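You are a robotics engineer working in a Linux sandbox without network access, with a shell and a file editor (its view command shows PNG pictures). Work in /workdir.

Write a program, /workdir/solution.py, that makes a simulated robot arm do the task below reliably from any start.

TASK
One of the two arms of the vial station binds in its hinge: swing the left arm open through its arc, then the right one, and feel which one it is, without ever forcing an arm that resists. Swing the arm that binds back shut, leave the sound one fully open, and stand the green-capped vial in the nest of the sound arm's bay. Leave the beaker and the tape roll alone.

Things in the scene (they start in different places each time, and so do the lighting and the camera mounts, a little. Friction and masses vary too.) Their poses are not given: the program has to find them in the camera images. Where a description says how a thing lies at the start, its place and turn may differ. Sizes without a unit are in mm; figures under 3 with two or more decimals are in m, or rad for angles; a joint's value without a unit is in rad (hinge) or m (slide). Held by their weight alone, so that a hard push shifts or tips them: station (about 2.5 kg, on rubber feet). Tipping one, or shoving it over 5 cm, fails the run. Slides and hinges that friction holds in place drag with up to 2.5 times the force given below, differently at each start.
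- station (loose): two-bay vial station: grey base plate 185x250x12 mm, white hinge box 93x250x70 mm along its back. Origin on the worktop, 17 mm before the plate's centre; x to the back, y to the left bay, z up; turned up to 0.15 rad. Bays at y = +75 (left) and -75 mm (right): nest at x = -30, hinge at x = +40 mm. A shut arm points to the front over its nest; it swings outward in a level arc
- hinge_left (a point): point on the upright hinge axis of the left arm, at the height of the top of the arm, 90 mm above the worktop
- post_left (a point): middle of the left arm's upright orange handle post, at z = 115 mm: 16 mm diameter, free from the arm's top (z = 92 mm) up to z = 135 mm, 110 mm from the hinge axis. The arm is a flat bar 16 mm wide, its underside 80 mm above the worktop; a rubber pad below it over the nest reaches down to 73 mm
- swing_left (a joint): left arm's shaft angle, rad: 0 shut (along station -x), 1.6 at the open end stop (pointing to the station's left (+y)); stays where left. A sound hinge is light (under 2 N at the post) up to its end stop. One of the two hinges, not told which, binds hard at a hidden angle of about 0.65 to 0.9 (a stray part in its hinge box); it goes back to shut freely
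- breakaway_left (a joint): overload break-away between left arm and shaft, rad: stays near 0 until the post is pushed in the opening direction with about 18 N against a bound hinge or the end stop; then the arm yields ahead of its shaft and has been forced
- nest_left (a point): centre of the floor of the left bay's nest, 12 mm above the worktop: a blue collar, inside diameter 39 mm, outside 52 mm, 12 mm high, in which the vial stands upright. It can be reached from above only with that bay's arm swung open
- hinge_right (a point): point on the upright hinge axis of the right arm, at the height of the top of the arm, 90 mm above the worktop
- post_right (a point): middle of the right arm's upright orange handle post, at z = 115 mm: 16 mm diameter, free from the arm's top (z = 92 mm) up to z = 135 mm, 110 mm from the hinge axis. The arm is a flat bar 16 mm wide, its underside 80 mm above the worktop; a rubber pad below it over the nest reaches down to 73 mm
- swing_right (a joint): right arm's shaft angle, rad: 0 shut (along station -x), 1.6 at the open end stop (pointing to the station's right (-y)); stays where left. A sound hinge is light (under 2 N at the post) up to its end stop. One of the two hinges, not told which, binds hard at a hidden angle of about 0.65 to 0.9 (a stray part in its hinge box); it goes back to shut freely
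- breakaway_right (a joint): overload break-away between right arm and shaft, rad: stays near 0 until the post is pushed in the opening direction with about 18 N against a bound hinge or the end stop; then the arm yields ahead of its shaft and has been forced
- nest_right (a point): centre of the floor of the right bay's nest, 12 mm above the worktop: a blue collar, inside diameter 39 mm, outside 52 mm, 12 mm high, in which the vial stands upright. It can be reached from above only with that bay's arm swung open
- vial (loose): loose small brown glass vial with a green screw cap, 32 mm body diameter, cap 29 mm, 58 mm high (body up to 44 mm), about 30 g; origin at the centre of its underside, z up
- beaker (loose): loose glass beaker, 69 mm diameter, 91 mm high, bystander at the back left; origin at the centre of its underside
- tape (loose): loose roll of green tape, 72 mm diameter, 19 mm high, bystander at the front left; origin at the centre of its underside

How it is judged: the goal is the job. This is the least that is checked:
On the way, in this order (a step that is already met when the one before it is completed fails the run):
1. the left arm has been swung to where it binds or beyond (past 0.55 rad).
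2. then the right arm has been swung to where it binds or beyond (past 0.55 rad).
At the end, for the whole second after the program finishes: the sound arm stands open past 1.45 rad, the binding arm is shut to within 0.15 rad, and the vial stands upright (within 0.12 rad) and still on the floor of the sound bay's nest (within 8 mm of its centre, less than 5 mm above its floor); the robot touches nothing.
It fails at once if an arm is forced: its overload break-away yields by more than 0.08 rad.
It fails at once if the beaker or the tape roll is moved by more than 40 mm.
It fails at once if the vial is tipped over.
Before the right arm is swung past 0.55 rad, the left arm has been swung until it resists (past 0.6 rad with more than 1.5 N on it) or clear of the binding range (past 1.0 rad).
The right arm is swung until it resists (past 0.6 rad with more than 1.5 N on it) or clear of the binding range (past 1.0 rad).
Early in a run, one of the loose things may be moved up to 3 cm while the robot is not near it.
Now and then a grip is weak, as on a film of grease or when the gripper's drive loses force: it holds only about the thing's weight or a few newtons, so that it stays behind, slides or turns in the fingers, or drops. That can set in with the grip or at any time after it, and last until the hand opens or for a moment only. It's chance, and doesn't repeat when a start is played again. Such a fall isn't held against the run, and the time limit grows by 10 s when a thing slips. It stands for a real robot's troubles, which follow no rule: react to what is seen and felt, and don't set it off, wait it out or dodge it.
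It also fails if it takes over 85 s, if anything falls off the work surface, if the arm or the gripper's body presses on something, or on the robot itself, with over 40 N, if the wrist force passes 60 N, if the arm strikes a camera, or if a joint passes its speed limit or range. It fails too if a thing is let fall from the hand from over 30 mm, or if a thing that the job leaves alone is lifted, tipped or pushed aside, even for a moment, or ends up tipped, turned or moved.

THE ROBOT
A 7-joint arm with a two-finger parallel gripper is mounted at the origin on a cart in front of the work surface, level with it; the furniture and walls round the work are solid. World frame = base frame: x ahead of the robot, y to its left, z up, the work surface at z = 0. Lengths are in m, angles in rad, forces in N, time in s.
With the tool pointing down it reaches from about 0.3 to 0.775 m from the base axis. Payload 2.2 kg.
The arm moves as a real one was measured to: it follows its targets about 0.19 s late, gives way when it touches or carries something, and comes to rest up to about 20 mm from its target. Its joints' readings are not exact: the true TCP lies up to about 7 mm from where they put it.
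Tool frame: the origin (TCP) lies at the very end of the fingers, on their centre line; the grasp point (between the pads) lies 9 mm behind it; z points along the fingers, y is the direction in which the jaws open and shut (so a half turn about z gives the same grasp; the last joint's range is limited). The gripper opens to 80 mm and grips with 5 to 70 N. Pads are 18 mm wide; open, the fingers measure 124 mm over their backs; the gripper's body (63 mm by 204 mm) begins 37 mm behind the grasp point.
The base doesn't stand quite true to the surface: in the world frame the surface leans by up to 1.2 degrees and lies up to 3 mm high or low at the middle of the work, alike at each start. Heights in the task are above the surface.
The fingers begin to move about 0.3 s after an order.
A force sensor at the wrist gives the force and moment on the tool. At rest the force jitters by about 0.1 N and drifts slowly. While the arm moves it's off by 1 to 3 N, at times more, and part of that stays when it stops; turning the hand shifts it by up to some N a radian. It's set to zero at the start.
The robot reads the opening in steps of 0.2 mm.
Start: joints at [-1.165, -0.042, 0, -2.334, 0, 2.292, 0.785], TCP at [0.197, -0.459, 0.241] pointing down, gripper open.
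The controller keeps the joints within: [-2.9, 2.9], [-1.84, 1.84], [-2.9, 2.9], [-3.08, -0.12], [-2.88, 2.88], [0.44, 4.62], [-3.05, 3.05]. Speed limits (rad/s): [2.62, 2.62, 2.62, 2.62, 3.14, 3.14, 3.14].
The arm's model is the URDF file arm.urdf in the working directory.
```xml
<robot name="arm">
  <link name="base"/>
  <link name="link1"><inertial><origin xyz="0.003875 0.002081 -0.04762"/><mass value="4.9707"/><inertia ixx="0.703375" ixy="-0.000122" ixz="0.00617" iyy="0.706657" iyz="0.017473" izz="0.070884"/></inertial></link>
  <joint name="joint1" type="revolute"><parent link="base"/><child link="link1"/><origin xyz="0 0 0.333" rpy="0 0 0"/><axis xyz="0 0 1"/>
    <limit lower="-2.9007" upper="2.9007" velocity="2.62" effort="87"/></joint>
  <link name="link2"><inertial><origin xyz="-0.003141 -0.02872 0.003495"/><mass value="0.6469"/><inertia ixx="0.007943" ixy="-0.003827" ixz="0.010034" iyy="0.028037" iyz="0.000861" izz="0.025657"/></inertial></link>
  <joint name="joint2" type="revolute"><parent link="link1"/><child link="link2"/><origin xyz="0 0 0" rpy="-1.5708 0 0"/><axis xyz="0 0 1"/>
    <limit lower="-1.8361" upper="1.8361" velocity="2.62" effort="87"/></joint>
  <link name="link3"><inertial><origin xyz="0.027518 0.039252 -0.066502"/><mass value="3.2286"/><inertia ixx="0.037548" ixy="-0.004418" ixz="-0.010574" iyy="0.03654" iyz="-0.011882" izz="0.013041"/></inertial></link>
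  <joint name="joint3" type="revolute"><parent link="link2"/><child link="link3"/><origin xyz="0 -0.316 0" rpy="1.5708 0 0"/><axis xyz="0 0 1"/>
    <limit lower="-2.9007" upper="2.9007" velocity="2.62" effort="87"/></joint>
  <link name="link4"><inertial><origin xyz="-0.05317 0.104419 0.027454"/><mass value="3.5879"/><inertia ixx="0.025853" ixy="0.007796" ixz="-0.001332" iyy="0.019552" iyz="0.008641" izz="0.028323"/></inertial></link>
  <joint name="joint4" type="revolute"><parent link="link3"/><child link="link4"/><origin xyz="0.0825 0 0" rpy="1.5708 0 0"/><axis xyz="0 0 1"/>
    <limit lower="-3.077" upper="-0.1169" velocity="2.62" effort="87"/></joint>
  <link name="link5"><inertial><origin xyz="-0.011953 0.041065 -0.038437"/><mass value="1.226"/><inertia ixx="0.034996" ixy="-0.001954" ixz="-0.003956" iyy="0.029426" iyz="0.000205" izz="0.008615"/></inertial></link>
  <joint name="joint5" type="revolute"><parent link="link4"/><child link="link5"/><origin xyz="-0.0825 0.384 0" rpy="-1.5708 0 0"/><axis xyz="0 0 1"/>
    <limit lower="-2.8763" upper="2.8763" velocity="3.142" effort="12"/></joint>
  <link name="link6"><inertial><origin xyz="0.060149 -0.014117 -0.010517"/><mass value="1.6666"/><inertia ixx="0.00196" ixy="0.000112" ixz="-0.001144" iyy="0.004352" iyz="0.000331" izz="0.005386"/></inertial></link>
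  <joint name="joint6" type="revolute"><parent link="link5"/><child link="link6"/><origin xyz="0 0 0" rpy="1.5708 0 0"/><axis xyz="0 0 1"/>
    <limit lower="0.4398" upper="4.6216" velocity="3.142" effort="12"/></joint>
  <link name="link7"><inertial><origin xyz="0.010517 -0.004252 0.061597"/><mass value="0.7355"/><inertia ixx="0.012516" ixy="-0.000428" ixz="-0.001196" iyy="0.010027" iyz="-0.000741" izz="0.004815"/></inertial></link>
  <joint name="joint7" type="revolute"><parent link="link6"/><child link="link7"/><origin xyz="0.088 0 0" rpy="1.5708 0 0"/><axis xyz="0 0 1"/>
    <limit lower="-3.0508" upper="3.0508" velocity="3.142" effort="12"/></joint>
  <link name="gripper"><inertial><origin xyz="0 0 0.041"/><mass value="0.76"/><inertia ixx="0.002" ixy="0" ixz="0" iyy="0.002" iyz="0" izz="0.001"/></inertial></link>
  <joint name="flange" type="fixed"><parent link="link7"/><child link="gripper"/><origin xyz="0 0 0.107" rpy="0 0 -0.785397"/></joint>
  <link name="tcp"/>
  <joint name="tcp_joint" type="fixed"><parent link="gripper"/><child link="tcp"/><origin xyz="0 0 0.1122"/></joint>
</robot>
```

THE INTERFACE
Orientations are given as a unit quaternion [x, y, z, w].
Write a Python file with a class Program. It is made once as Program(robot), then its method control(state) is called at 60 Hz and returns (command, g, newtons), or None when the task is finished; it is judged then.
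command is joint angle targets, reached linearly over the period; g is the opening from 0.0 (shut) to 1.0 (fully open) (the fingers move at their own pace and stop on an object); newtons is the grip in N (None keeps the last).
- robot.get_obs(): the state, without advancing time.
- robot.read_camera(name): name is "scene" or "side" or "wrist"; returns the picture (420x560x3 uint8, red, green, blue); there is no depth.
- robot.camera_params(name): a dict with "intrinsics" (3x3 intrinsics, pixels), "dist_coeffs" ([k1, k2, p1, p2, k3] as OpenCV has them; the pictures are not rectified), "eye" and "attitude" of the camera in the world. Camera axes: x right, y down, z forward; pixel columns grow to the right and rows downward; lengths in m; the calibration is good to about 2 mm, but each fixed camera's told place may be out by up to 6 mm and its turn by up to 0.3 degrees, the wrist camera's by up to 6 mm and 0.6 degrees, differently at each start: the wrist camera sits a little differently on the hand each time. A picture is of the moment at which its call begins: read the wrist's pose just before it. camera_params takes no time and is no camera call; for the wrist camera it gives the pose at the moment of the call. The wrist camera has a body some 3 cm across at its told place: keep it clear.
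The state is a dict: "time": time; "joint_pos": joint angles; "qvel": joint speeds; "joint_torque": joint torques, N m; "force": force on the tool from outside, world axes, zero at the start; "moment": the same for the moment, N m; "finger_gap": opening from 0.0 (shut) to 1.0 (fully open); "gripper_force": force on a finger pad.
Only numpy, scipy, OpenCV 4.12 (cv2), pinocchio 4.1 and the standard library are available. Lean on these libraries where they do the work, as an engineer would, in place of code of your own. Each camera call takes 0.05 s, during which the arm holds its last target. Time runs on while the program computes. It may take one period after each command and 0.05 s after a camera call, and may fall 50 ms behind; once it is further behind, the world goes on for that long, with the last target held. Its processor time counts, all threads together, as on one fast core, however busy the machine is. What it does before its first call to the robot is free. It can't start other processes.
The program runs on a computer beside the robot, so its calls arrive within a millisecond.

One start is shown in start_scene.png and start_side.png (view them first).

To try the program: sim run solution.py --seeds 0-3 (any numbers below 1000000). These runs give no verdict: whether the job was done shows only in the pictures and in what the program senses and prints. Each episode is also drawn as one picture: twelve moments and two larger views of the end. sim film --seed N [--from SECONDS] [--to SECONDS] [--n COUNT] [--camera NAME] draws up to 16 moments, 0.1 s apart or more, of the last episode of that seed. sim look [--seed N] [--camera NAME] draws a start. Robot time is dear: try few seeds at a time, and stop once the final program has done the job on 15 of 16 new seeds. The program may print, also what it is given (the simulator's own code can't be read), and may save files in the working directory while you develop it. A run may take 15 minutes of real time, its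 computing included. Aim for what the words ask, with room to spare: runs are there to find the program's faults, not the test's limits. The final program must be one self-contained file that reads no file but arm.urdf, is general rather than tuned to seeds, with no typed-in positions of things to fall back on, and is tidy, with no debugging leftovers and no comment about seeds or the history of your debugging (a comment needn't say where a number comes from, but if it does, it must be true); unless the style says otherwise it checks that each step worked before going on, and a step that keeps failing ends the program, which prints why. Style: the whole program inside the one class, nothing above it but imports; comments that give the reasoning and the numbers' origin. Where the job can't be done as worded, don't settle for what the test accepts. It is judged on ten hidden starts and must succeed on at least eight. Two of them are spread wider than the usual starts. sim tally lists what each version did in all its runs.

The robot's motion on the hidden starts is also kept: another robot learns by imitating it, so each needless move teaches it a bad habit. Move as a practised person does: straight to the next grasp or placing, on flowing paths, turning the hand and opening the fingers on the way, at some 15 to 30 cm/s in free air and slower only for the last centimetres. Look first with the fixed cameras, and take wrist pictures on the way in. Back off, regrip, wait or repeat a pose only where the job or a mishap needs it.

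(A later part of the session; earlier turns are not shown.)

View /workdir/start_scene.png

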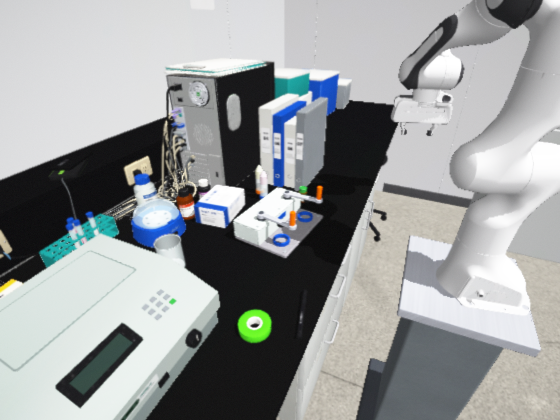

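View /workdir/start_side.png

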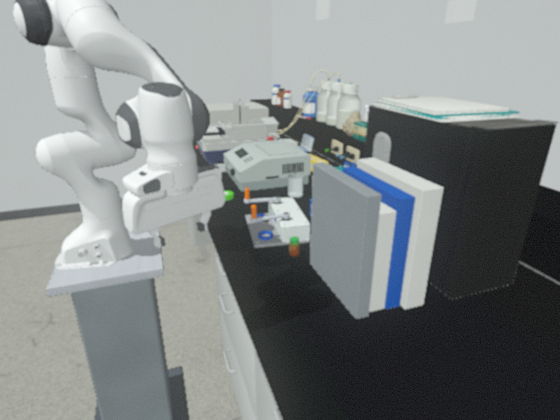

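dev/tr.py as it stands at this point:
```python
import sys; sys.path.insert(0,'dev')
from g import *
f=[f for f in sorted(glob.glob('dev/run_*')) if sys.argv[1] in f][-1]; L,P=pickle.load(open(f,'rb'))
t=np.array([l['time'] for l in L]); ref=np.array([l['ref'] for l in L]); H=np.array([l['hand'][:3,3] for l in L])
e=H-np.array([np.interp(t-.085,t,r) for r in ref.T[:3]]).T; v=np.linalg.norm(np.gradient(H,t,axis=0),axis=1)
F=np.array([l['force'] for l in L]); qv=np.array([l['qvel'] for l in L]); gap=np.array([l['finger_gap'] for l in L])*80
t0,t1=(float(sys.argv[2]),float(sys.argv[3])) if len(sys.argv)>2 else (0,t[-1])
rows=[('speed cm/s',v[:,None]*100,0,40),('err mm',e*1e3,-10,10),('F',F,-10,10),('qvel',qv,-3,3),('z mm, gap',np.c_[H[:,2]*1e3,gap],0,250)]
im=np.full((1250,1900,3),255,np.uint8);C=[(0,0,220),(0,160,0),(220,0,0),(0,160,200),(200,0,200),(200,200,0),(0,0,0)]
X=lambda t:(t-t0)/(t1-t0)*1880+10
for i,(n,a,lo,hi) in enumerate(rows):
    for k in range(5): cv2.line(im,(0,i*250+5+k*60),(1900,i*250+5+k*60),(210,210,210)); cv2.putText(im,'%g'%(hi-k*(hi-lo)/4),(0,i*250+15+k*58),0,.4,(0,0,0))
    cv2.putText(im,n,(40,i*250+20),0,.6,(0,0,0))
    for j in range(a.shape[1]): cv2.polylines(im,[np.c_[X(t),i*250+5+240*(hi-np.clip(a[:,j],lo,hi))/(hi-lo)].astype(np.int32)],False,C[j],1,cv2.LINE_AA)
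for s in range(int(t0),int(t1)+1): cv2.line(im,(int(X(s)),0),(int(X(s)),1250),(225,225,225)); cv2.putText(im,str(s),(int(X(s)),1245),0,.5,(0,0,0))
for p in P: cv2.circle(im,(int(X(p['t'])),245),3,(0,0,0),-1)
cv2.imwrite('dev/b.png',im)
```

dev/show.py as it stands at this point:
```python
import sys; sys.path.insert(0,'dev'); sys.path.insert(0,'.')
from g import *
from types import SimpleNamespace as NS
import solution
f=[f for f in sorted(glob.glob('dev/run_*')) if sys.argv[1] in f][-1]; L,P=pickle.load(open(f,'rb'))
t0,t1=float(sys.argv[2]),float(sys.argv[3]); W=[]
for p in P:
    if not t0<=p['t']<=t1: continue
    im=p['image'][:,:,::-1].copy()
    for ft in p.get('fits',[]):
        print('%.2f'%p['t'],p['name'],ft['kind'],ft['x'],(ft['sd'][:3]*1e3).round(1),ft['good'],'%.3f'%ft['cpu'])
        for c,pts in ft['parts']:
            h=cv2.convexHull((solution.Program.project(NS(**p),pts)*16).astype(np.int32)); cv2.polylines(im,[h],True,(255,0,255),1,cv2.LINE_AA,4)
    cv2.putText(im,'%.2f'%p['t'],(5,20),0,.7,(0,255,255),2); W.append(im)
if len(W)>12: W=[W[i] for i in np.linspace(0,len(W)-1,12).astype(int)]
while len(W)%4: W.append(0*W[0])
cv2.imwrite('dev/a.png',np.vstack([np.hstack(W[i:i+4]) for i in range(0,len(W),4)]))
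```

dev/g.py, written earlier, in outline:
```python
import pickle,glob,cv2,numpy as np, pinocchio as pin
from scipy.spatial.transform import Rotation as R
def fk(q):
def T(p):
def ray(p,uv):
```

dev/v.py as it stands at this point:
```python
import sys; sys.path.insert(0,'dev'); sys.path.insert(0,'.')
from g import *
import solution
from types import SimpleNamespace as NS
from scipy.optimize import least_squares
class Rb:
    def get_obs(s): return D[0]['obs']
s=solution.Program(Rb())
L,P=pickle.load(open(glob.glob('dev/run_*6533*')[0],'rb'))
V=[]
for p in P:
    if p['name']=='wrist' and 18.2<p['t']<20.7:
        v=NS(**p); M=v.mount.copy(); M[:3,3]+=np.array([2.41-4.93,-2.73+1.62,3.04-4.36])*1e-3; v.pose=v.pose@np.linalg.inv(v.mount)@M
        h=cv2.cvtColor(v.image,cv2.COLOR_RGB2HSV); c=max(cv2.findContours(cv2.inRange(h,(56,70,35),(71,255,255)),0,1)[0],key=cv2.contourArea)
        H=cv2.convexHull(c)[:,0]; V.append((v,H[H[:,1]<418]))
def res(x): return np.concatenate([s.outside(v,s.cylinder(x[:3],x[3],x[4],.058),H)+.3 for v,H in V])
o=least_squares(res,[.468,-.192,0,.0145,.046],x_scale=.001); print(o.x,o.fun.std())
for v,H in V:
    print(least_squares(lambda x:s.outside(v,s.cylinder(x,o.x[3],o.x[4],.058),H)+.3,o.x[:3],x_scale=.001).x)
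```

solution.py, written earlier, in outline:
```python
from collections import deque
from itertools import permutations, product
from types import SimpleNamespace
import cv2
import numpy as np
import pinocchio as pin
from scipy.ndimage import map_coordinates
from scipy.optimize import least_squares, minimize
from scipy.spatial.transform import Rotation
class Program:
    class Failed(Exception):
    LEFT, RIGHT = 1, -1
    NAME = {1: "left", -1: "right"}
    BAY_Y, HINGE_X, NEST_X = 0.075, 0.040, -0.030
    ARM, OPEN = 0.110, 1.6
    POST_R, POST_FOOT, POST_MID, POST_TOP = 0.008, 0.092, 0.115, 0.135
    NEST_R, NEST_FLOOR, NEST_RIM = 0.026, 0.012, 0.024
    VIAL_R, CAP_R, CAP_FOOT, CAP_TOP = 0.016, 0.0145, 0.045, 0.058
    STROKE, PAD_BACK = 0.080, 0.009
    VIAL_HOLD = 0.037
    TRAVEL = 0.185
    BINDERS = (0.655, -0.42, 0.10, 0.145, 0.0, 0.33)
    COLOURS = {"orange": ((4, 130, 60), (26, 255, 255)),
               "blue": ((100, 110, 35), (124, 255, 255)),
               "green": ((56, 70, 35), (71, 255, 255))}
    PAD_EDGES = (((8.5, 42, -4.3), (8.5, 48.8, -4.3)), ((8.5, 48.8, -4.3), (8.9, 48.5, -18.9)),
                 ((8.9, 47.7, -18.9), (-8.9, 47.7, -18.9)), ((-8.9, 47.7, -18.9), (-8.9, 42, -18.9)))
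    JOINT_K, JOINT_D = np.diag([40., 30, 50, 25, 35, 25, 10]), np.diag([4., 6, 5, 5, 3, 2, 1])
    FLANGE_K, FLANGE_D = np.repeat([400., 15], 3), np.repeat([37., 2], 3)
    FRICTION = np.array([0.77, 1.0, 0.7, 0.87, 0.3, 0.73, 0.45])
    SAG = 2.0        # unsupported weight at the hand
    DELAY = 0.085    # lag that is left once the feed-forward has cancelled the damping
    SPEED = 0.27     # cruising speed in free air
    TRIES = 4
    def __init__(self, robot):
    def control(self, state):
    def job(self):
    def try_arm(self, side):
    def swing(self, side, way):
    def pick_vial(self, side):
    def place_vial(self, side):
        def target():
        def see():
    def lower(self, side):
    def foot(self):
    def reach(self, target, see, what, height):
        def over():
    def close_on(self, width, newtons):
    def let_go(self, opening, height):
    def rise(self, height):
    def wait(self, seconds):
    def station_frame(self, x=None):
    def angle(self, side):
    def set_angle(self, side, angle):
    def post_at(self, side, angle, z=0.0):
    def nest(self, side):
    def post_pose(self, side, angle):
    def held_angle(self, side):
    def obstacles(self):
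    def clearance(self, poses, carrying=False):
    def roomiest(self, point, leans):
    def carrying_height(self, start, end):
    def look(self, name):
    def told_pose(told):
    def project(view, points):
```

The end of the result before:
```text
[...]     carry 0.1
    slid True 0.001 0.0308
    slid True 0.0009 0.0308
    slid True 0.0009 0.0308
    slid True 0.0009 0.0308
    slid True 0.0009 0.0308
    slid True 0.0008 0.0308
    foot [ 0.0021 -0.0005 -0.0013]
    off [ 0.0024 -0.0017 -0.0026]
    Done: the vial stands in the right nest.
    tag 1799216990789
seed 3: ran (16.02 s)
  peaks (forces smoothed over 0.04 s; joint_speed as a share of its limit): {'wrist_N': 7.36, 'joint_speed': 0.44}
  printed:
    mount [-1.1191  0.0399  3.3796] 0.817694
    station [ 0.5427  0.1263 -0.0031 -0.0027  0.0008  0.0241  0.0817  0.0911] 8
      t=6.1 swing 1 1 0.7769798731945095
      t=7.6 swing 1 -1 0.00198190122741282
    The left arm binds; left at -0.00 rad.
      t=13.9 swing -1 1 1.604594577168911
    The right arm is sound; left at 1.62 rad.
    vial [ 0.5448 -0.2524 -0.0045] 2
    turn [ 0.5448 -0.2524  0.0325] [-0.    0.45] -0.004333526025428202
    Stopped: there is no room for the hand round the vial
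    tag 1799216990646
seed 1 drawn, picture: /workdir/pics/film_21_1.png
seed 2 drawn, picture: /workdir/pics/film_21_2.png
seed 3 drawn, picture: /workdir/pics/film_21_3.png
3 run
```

```bash
cd /workdir; python3 dev/tr.py 0789; python3 dev/show.py 0789 14 24 | cut -c1-170; sim film --seed 3 --from 14 --to 16 --n 4 --camera side
```

View /workdir/dev/b.png

View /workdir/dev/a.png

View /workdir/pics/film_21_3.png

```text
14.25 wrist station_parts [ 0.5529 -0.0007 -0.0039 -0.0223 -0.0227 -0.1211  0.0093  1.6148] [0.2 0.2 0.4] {1, 3} 0.020
15.02 wrist vial_parts [ 0.3959 -0.3123 -0.0039] [12. 12.  5.] set() 0.000
15.28 wrist vial_parts [ 0.3938 -0.3385  0.0019] [2.1 2.4 2.7] {0} 0.008
15.53 wrist vial_parts [ 0.392  -0.34    0.0035] [1.2 1.  1.9] {0} 0.012
15.78 wrist vial_parts [ 0.3944 -0.3357  0.0042] [0.7 0.3 1.6] {0} 0.008
16.05 wrist vial_parts [ 0.3929 -0.3358  0.0033] [0.5 0.2 1.4] {0} 0.004
16.32 wrist vial_parts [ 0.3936 -0.334   0.0026] [0.4 0.2 1.1] {0} 0.008
18.28 wrist <lambda> [0.001] [0.2] {0} 0.007
18.28 wrist station_parts [ 0.5529 -0.0007 -0.0039 -0.0223 -0.0227 -0.1211  0.0093  1.6148] [2.7 2.7 2.8] set() 0.004
18.55 wrist <lambda> [0.0009] [0.2] {0} 0.003
18.55 wrist station_parts [ 0.5529 -0.0007 -0.0039 -0.0223 -0.0227 -0.1211  0.0093  1.6148] [2.9 2.9 2.9] set() 0.004
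18.82 wrist <lambda> [0.0009] [0.2] {0} 0.002
18.82 wrist station_parts [ 0.5511  0.0067 -0.0059 -0.0238 -0.0225 -0.1216  0.0091  1.6148] [0.3 0.6 0.8] {3} 0.036
19.08 wrist <lambda> [0.0009] [0.2] {0} 0.004
19.08 wrist station_parts [ 0.5521  0.0048 -0.0021 -0.0267 -0.0243 -0.1249  0.0098  1.626 ] [0.3 0.2 0.4] {1, 3} 0.032
19.33 wrist <lambda> [0.0009] [0.2] {0} 0.003
19.33 wrist station_parts [ 0.5515  0.005   0.0001 -0.02   -0.0251 -0.12    0.0101  1.6224] [0.2 0.2 0.4] {2, 3} 0.028
20.68 wrist <lambda> [0.0008] [0.2] {0} 0.000
22.08 wrist vial_parts [ 0.5148 -0.0672  0.0101] [0.4 0.2 0.9] {0} 0.012
picture: /workdir/pics/part_0_3.png
```

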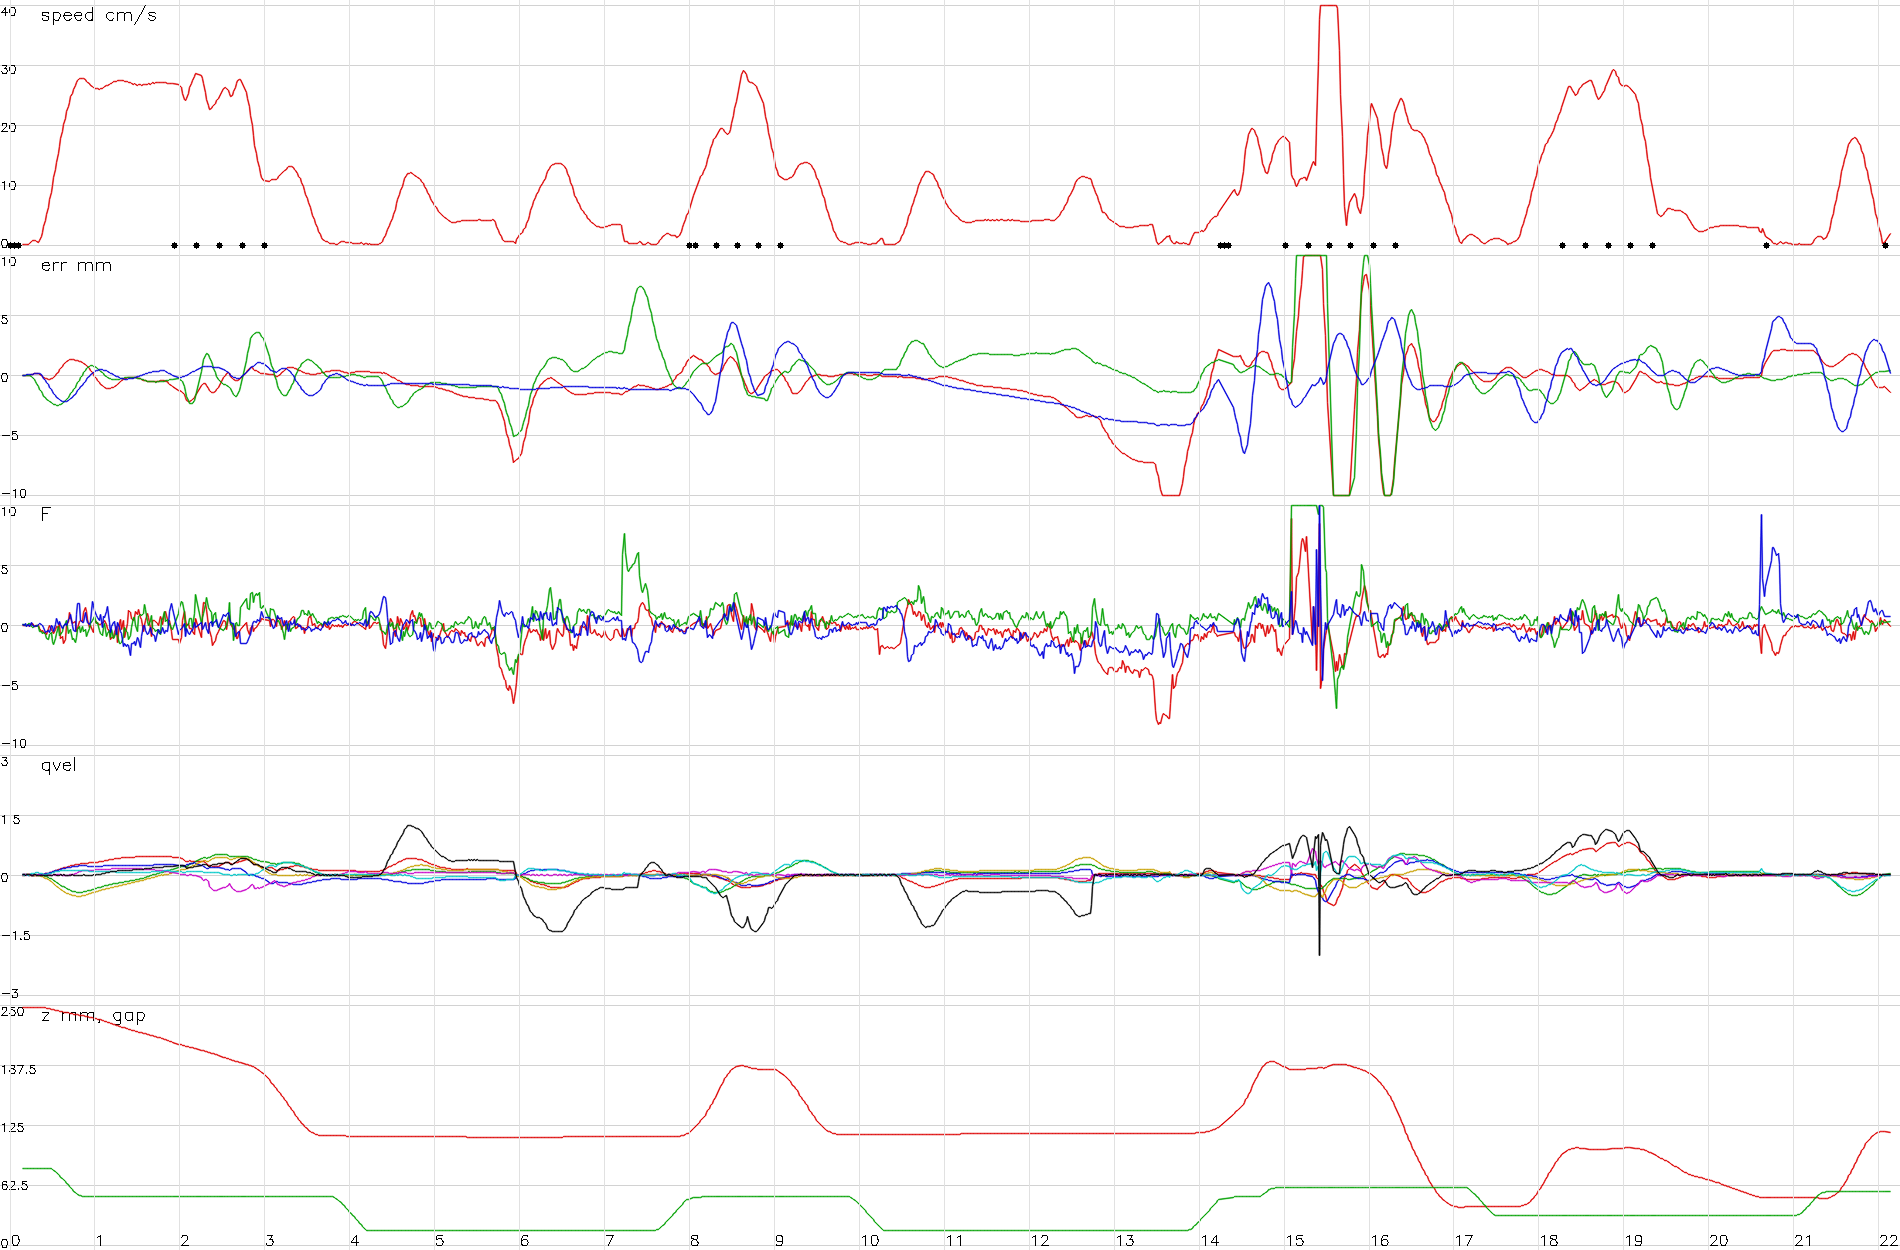

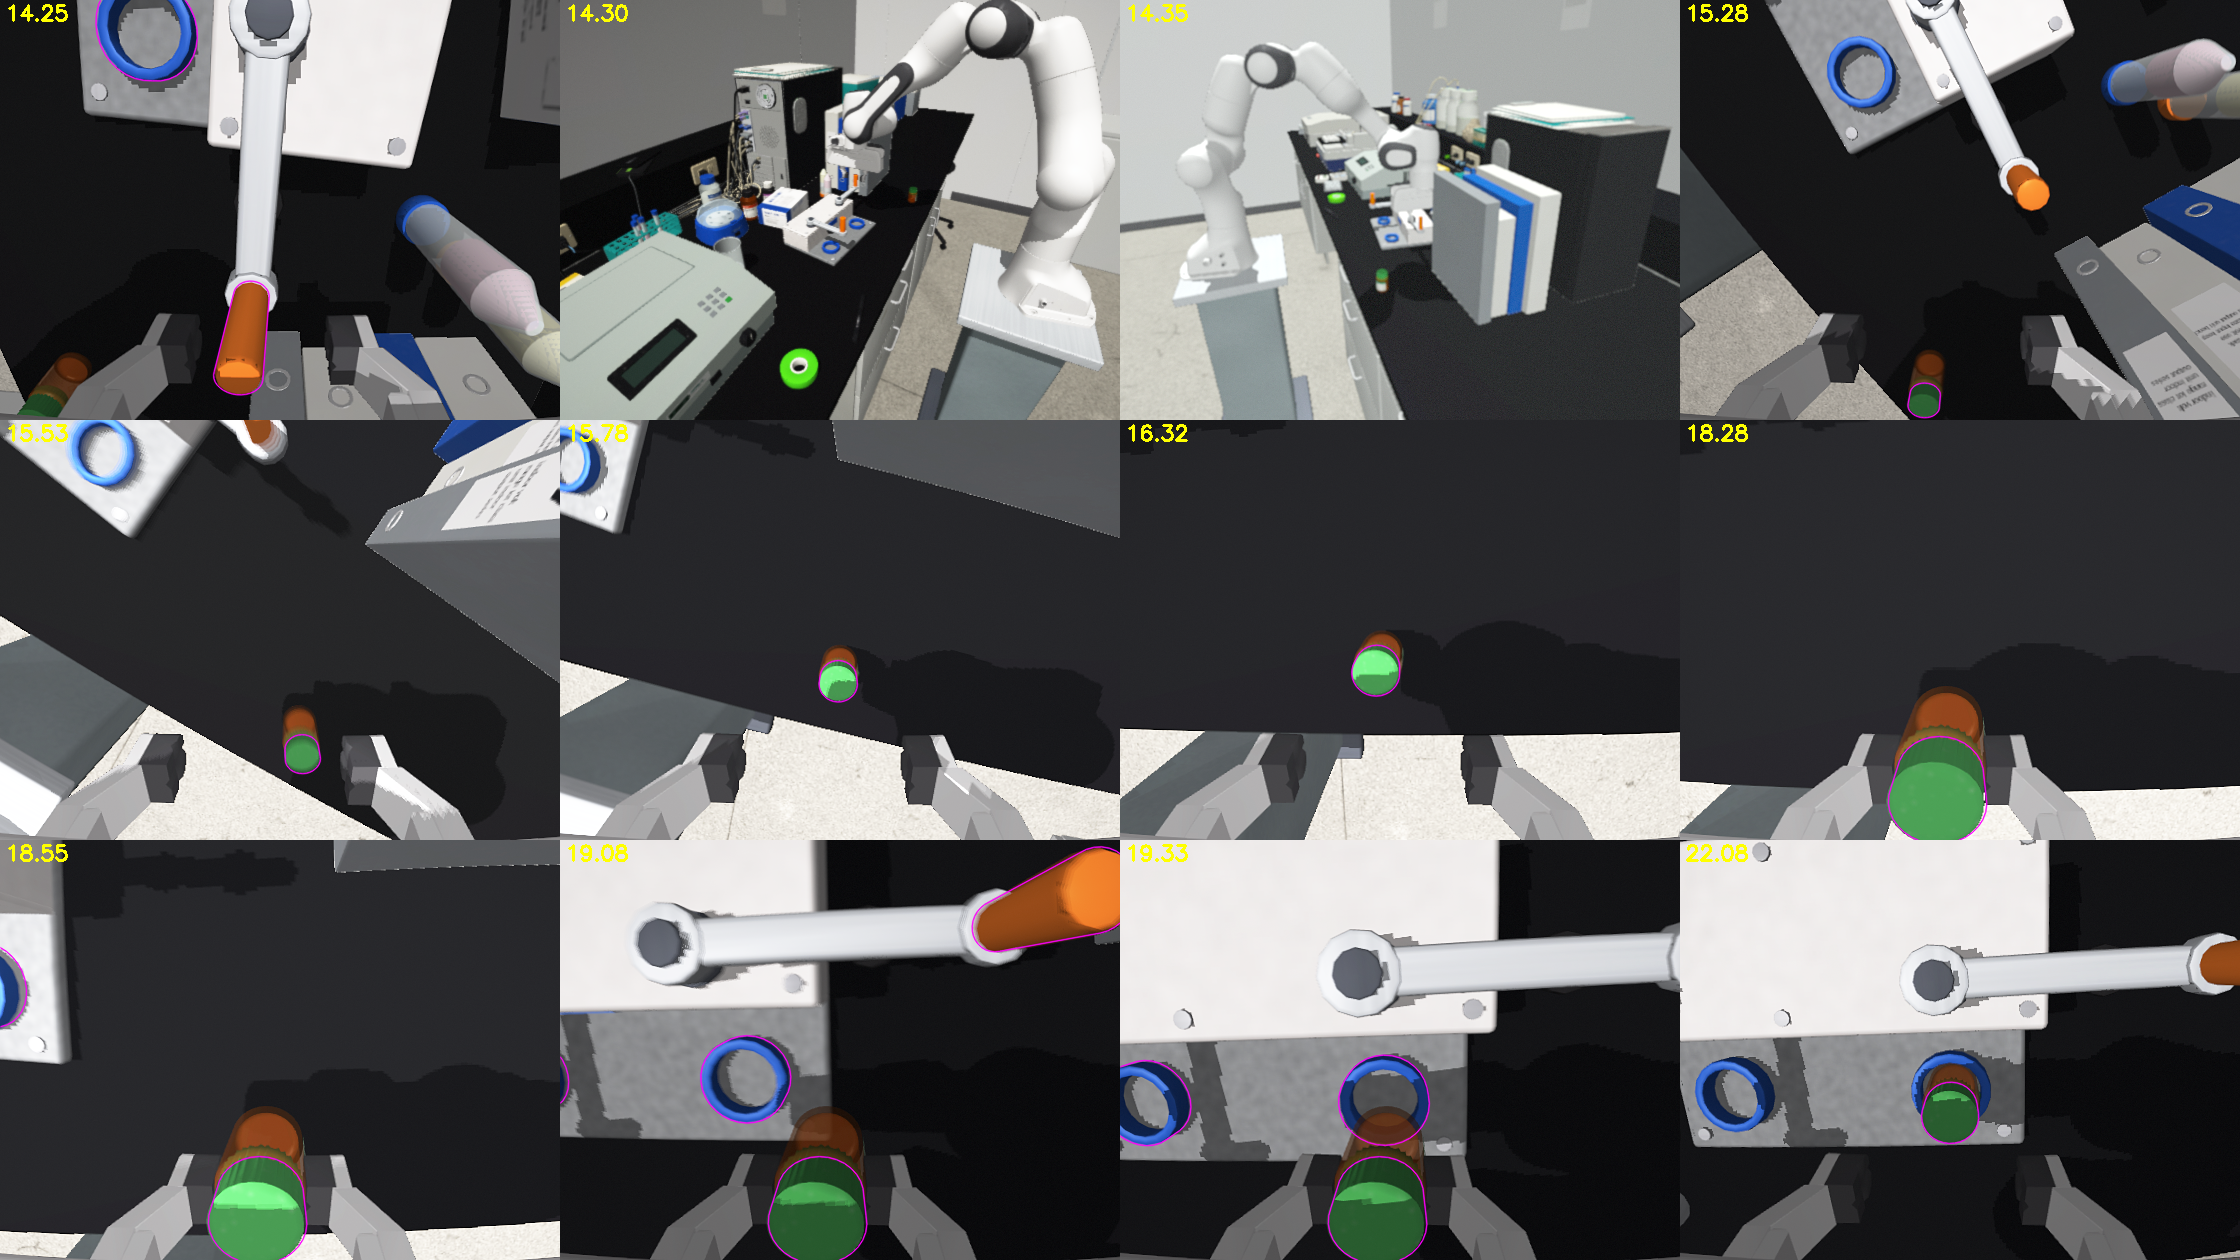

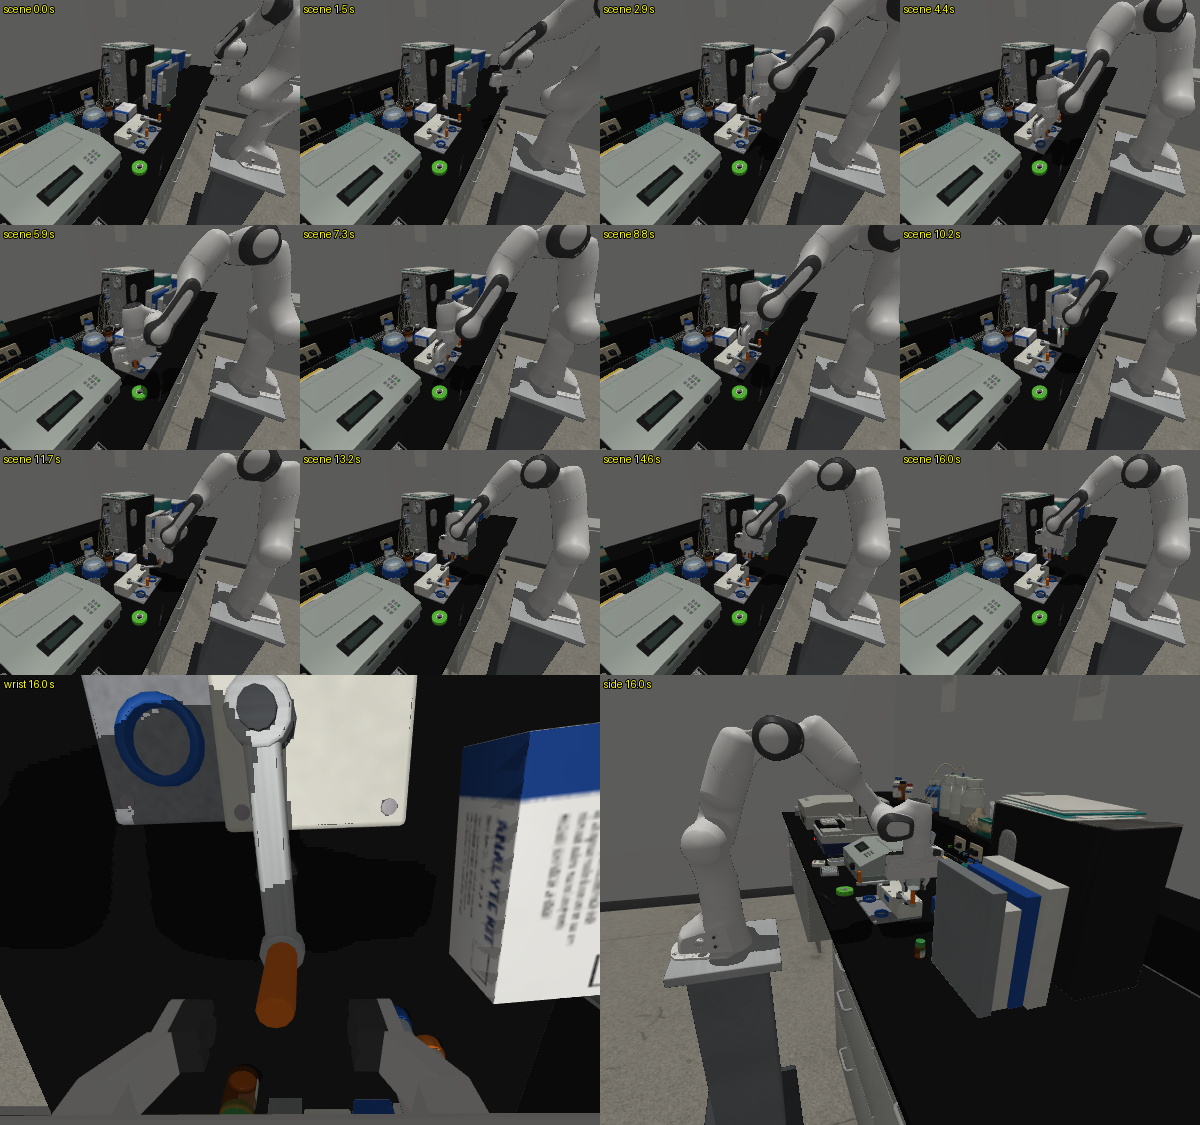

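```bash
cd /workdir; cat > dev/v.py <<'E'
import sys; sys.path.insert(0,'dev'); sys.path.insert(0,'.')
from g import *
import solution
from types import SimpleNamespace as NS
class Rb:
    def get_obs(s): return D[0]['obs']
s=solution.Program(Rb())
for tag in ('6533','1103','0789','0646'):
    L,P=pickle.load(open(glob.glob('dev/run_*%s.pkl'%tag)[0],'rb')); print(tag)
    for p in P:
        v=NS(**p,hsv=cv2.cvtColor(p['image'],cv2.COLOR_RGB2HSV),blobs={})
        if p['name']!='wrist' and p['t']<20:
            print(' ',p['name'],round(p['t'],1),[(b.centre.round(1),b.area,s.at_height(v,b.centre,.051)[:2]) for b in s.blobs(v,'green') if s.at_height(v,b.centre,.051)[1]<0 and b.area>20])
    if tag=='0789':
        for t,px in ((15.28,(376,253)),(15.53,(366,124)),(15.78,(278,40))):
            print('corner',s.at_height(NS(**min(P,key=lambda p:abs(p['t']-t))),px,0.003))
        l=[l for l in L if abs(l['force'][1])>9 and l['time']>14.5][0]; print(l['time'],l['hand'],l['force'],l['moment'])
    if tag=='6533':
        for t,px in ((18.32,(448,43)),(18.6,(384,43)),(18.88,(388,38))):
            print('corner',s.at_height(NS(**min(P,key=lambda p:abs(p['t']-t))),px,0.0))
E
python3 dev/v.py
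```

```text
6533
  scene 0.1 [(array([320. , 201.1]), 64.0, array([ 0.4533, -0.1716]))]
  side 0.1 [(array([269.5, 237.9]), 89.0, array([ 0.46 , -0.165]))]
  scene 17.1 [(array([320.5, 198.7]), 62.0, array([ 0.4571, -0.1892]))]
  side 17.1 [(array([271.8, 239.9]), 86.0, array([ 0.4622, -0.1804]))]
corner [ 0.5712 -0.2919  0.    ]
corner [ 0.5701 -0.2911  0.    ]
corner [ 0.5706 -0.2907  0.    ]
1103
  scene 0.1 [(array([347.7, 208.1]), 76.0, array([ 0.4028, -0.134 ]))]
  side 0.1 [(array([248.5, 232.4]), 82.0, array([ 0.4053, -0.139 ]))]
  scene 14.3 [(array([341.8, 205.2]), 68.0, array([ 0.4261, -0.1442]))]
  side 14.4 [(array([256.5, 232.4]), 80.0, array([ 0.4291, -0.148 ]))]
0789
  scene 0.1 [(array([357.3, 188.7]), 54.0, array([ 0.3763, -0.3215]))]
  side 0.1 [(array([257.3, 275.2]), 119.0, array([ 0.3842, -0.3209]))]
  scene 14.3 [(array([353.2, 189.2]), 46.0, array([ 0.3888, -0.3094]))]
  side 14.3 [(array([261.7, 272.6]), 104.0, array([ 0.3992, -0.313 ]))]
corner [ 0.5686 -0.299   0.003 ]
corner [ 0.5657 -0.2955  0.003 ]
corner [ 0.5626 -0.2947  0.003 ]
15.0833 [[ 0.3715  0.9284  0.0137  0.5318]
 [ 0.9272 -0.3717  0.0471 -0.217 ]
 [ 0.0488 -0.0048 -0.9988  0.1828]
 [ 0.      0.      0.      1.    ]] [ 8.9145 49.5923  2.7717] [ 3.4046 -0.4618  6.2209]
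0646
  scene 0.1 [(array([318.5, 191. ]), 53.0, array([ 0.5212, -0.2512]))]
  side 0.1 [(array([292.7, 243.8]), 90.0, array([ 0.5206, -0.2413]))]
  scene 14.6 [(array([313.6, 189.1]), 44.0, array([ 0.543 , -0.2573]))]
  side 14.7 [(array([300.3, 244.1]), 87.0, array([ 0.5423, -0.2495]))]
```

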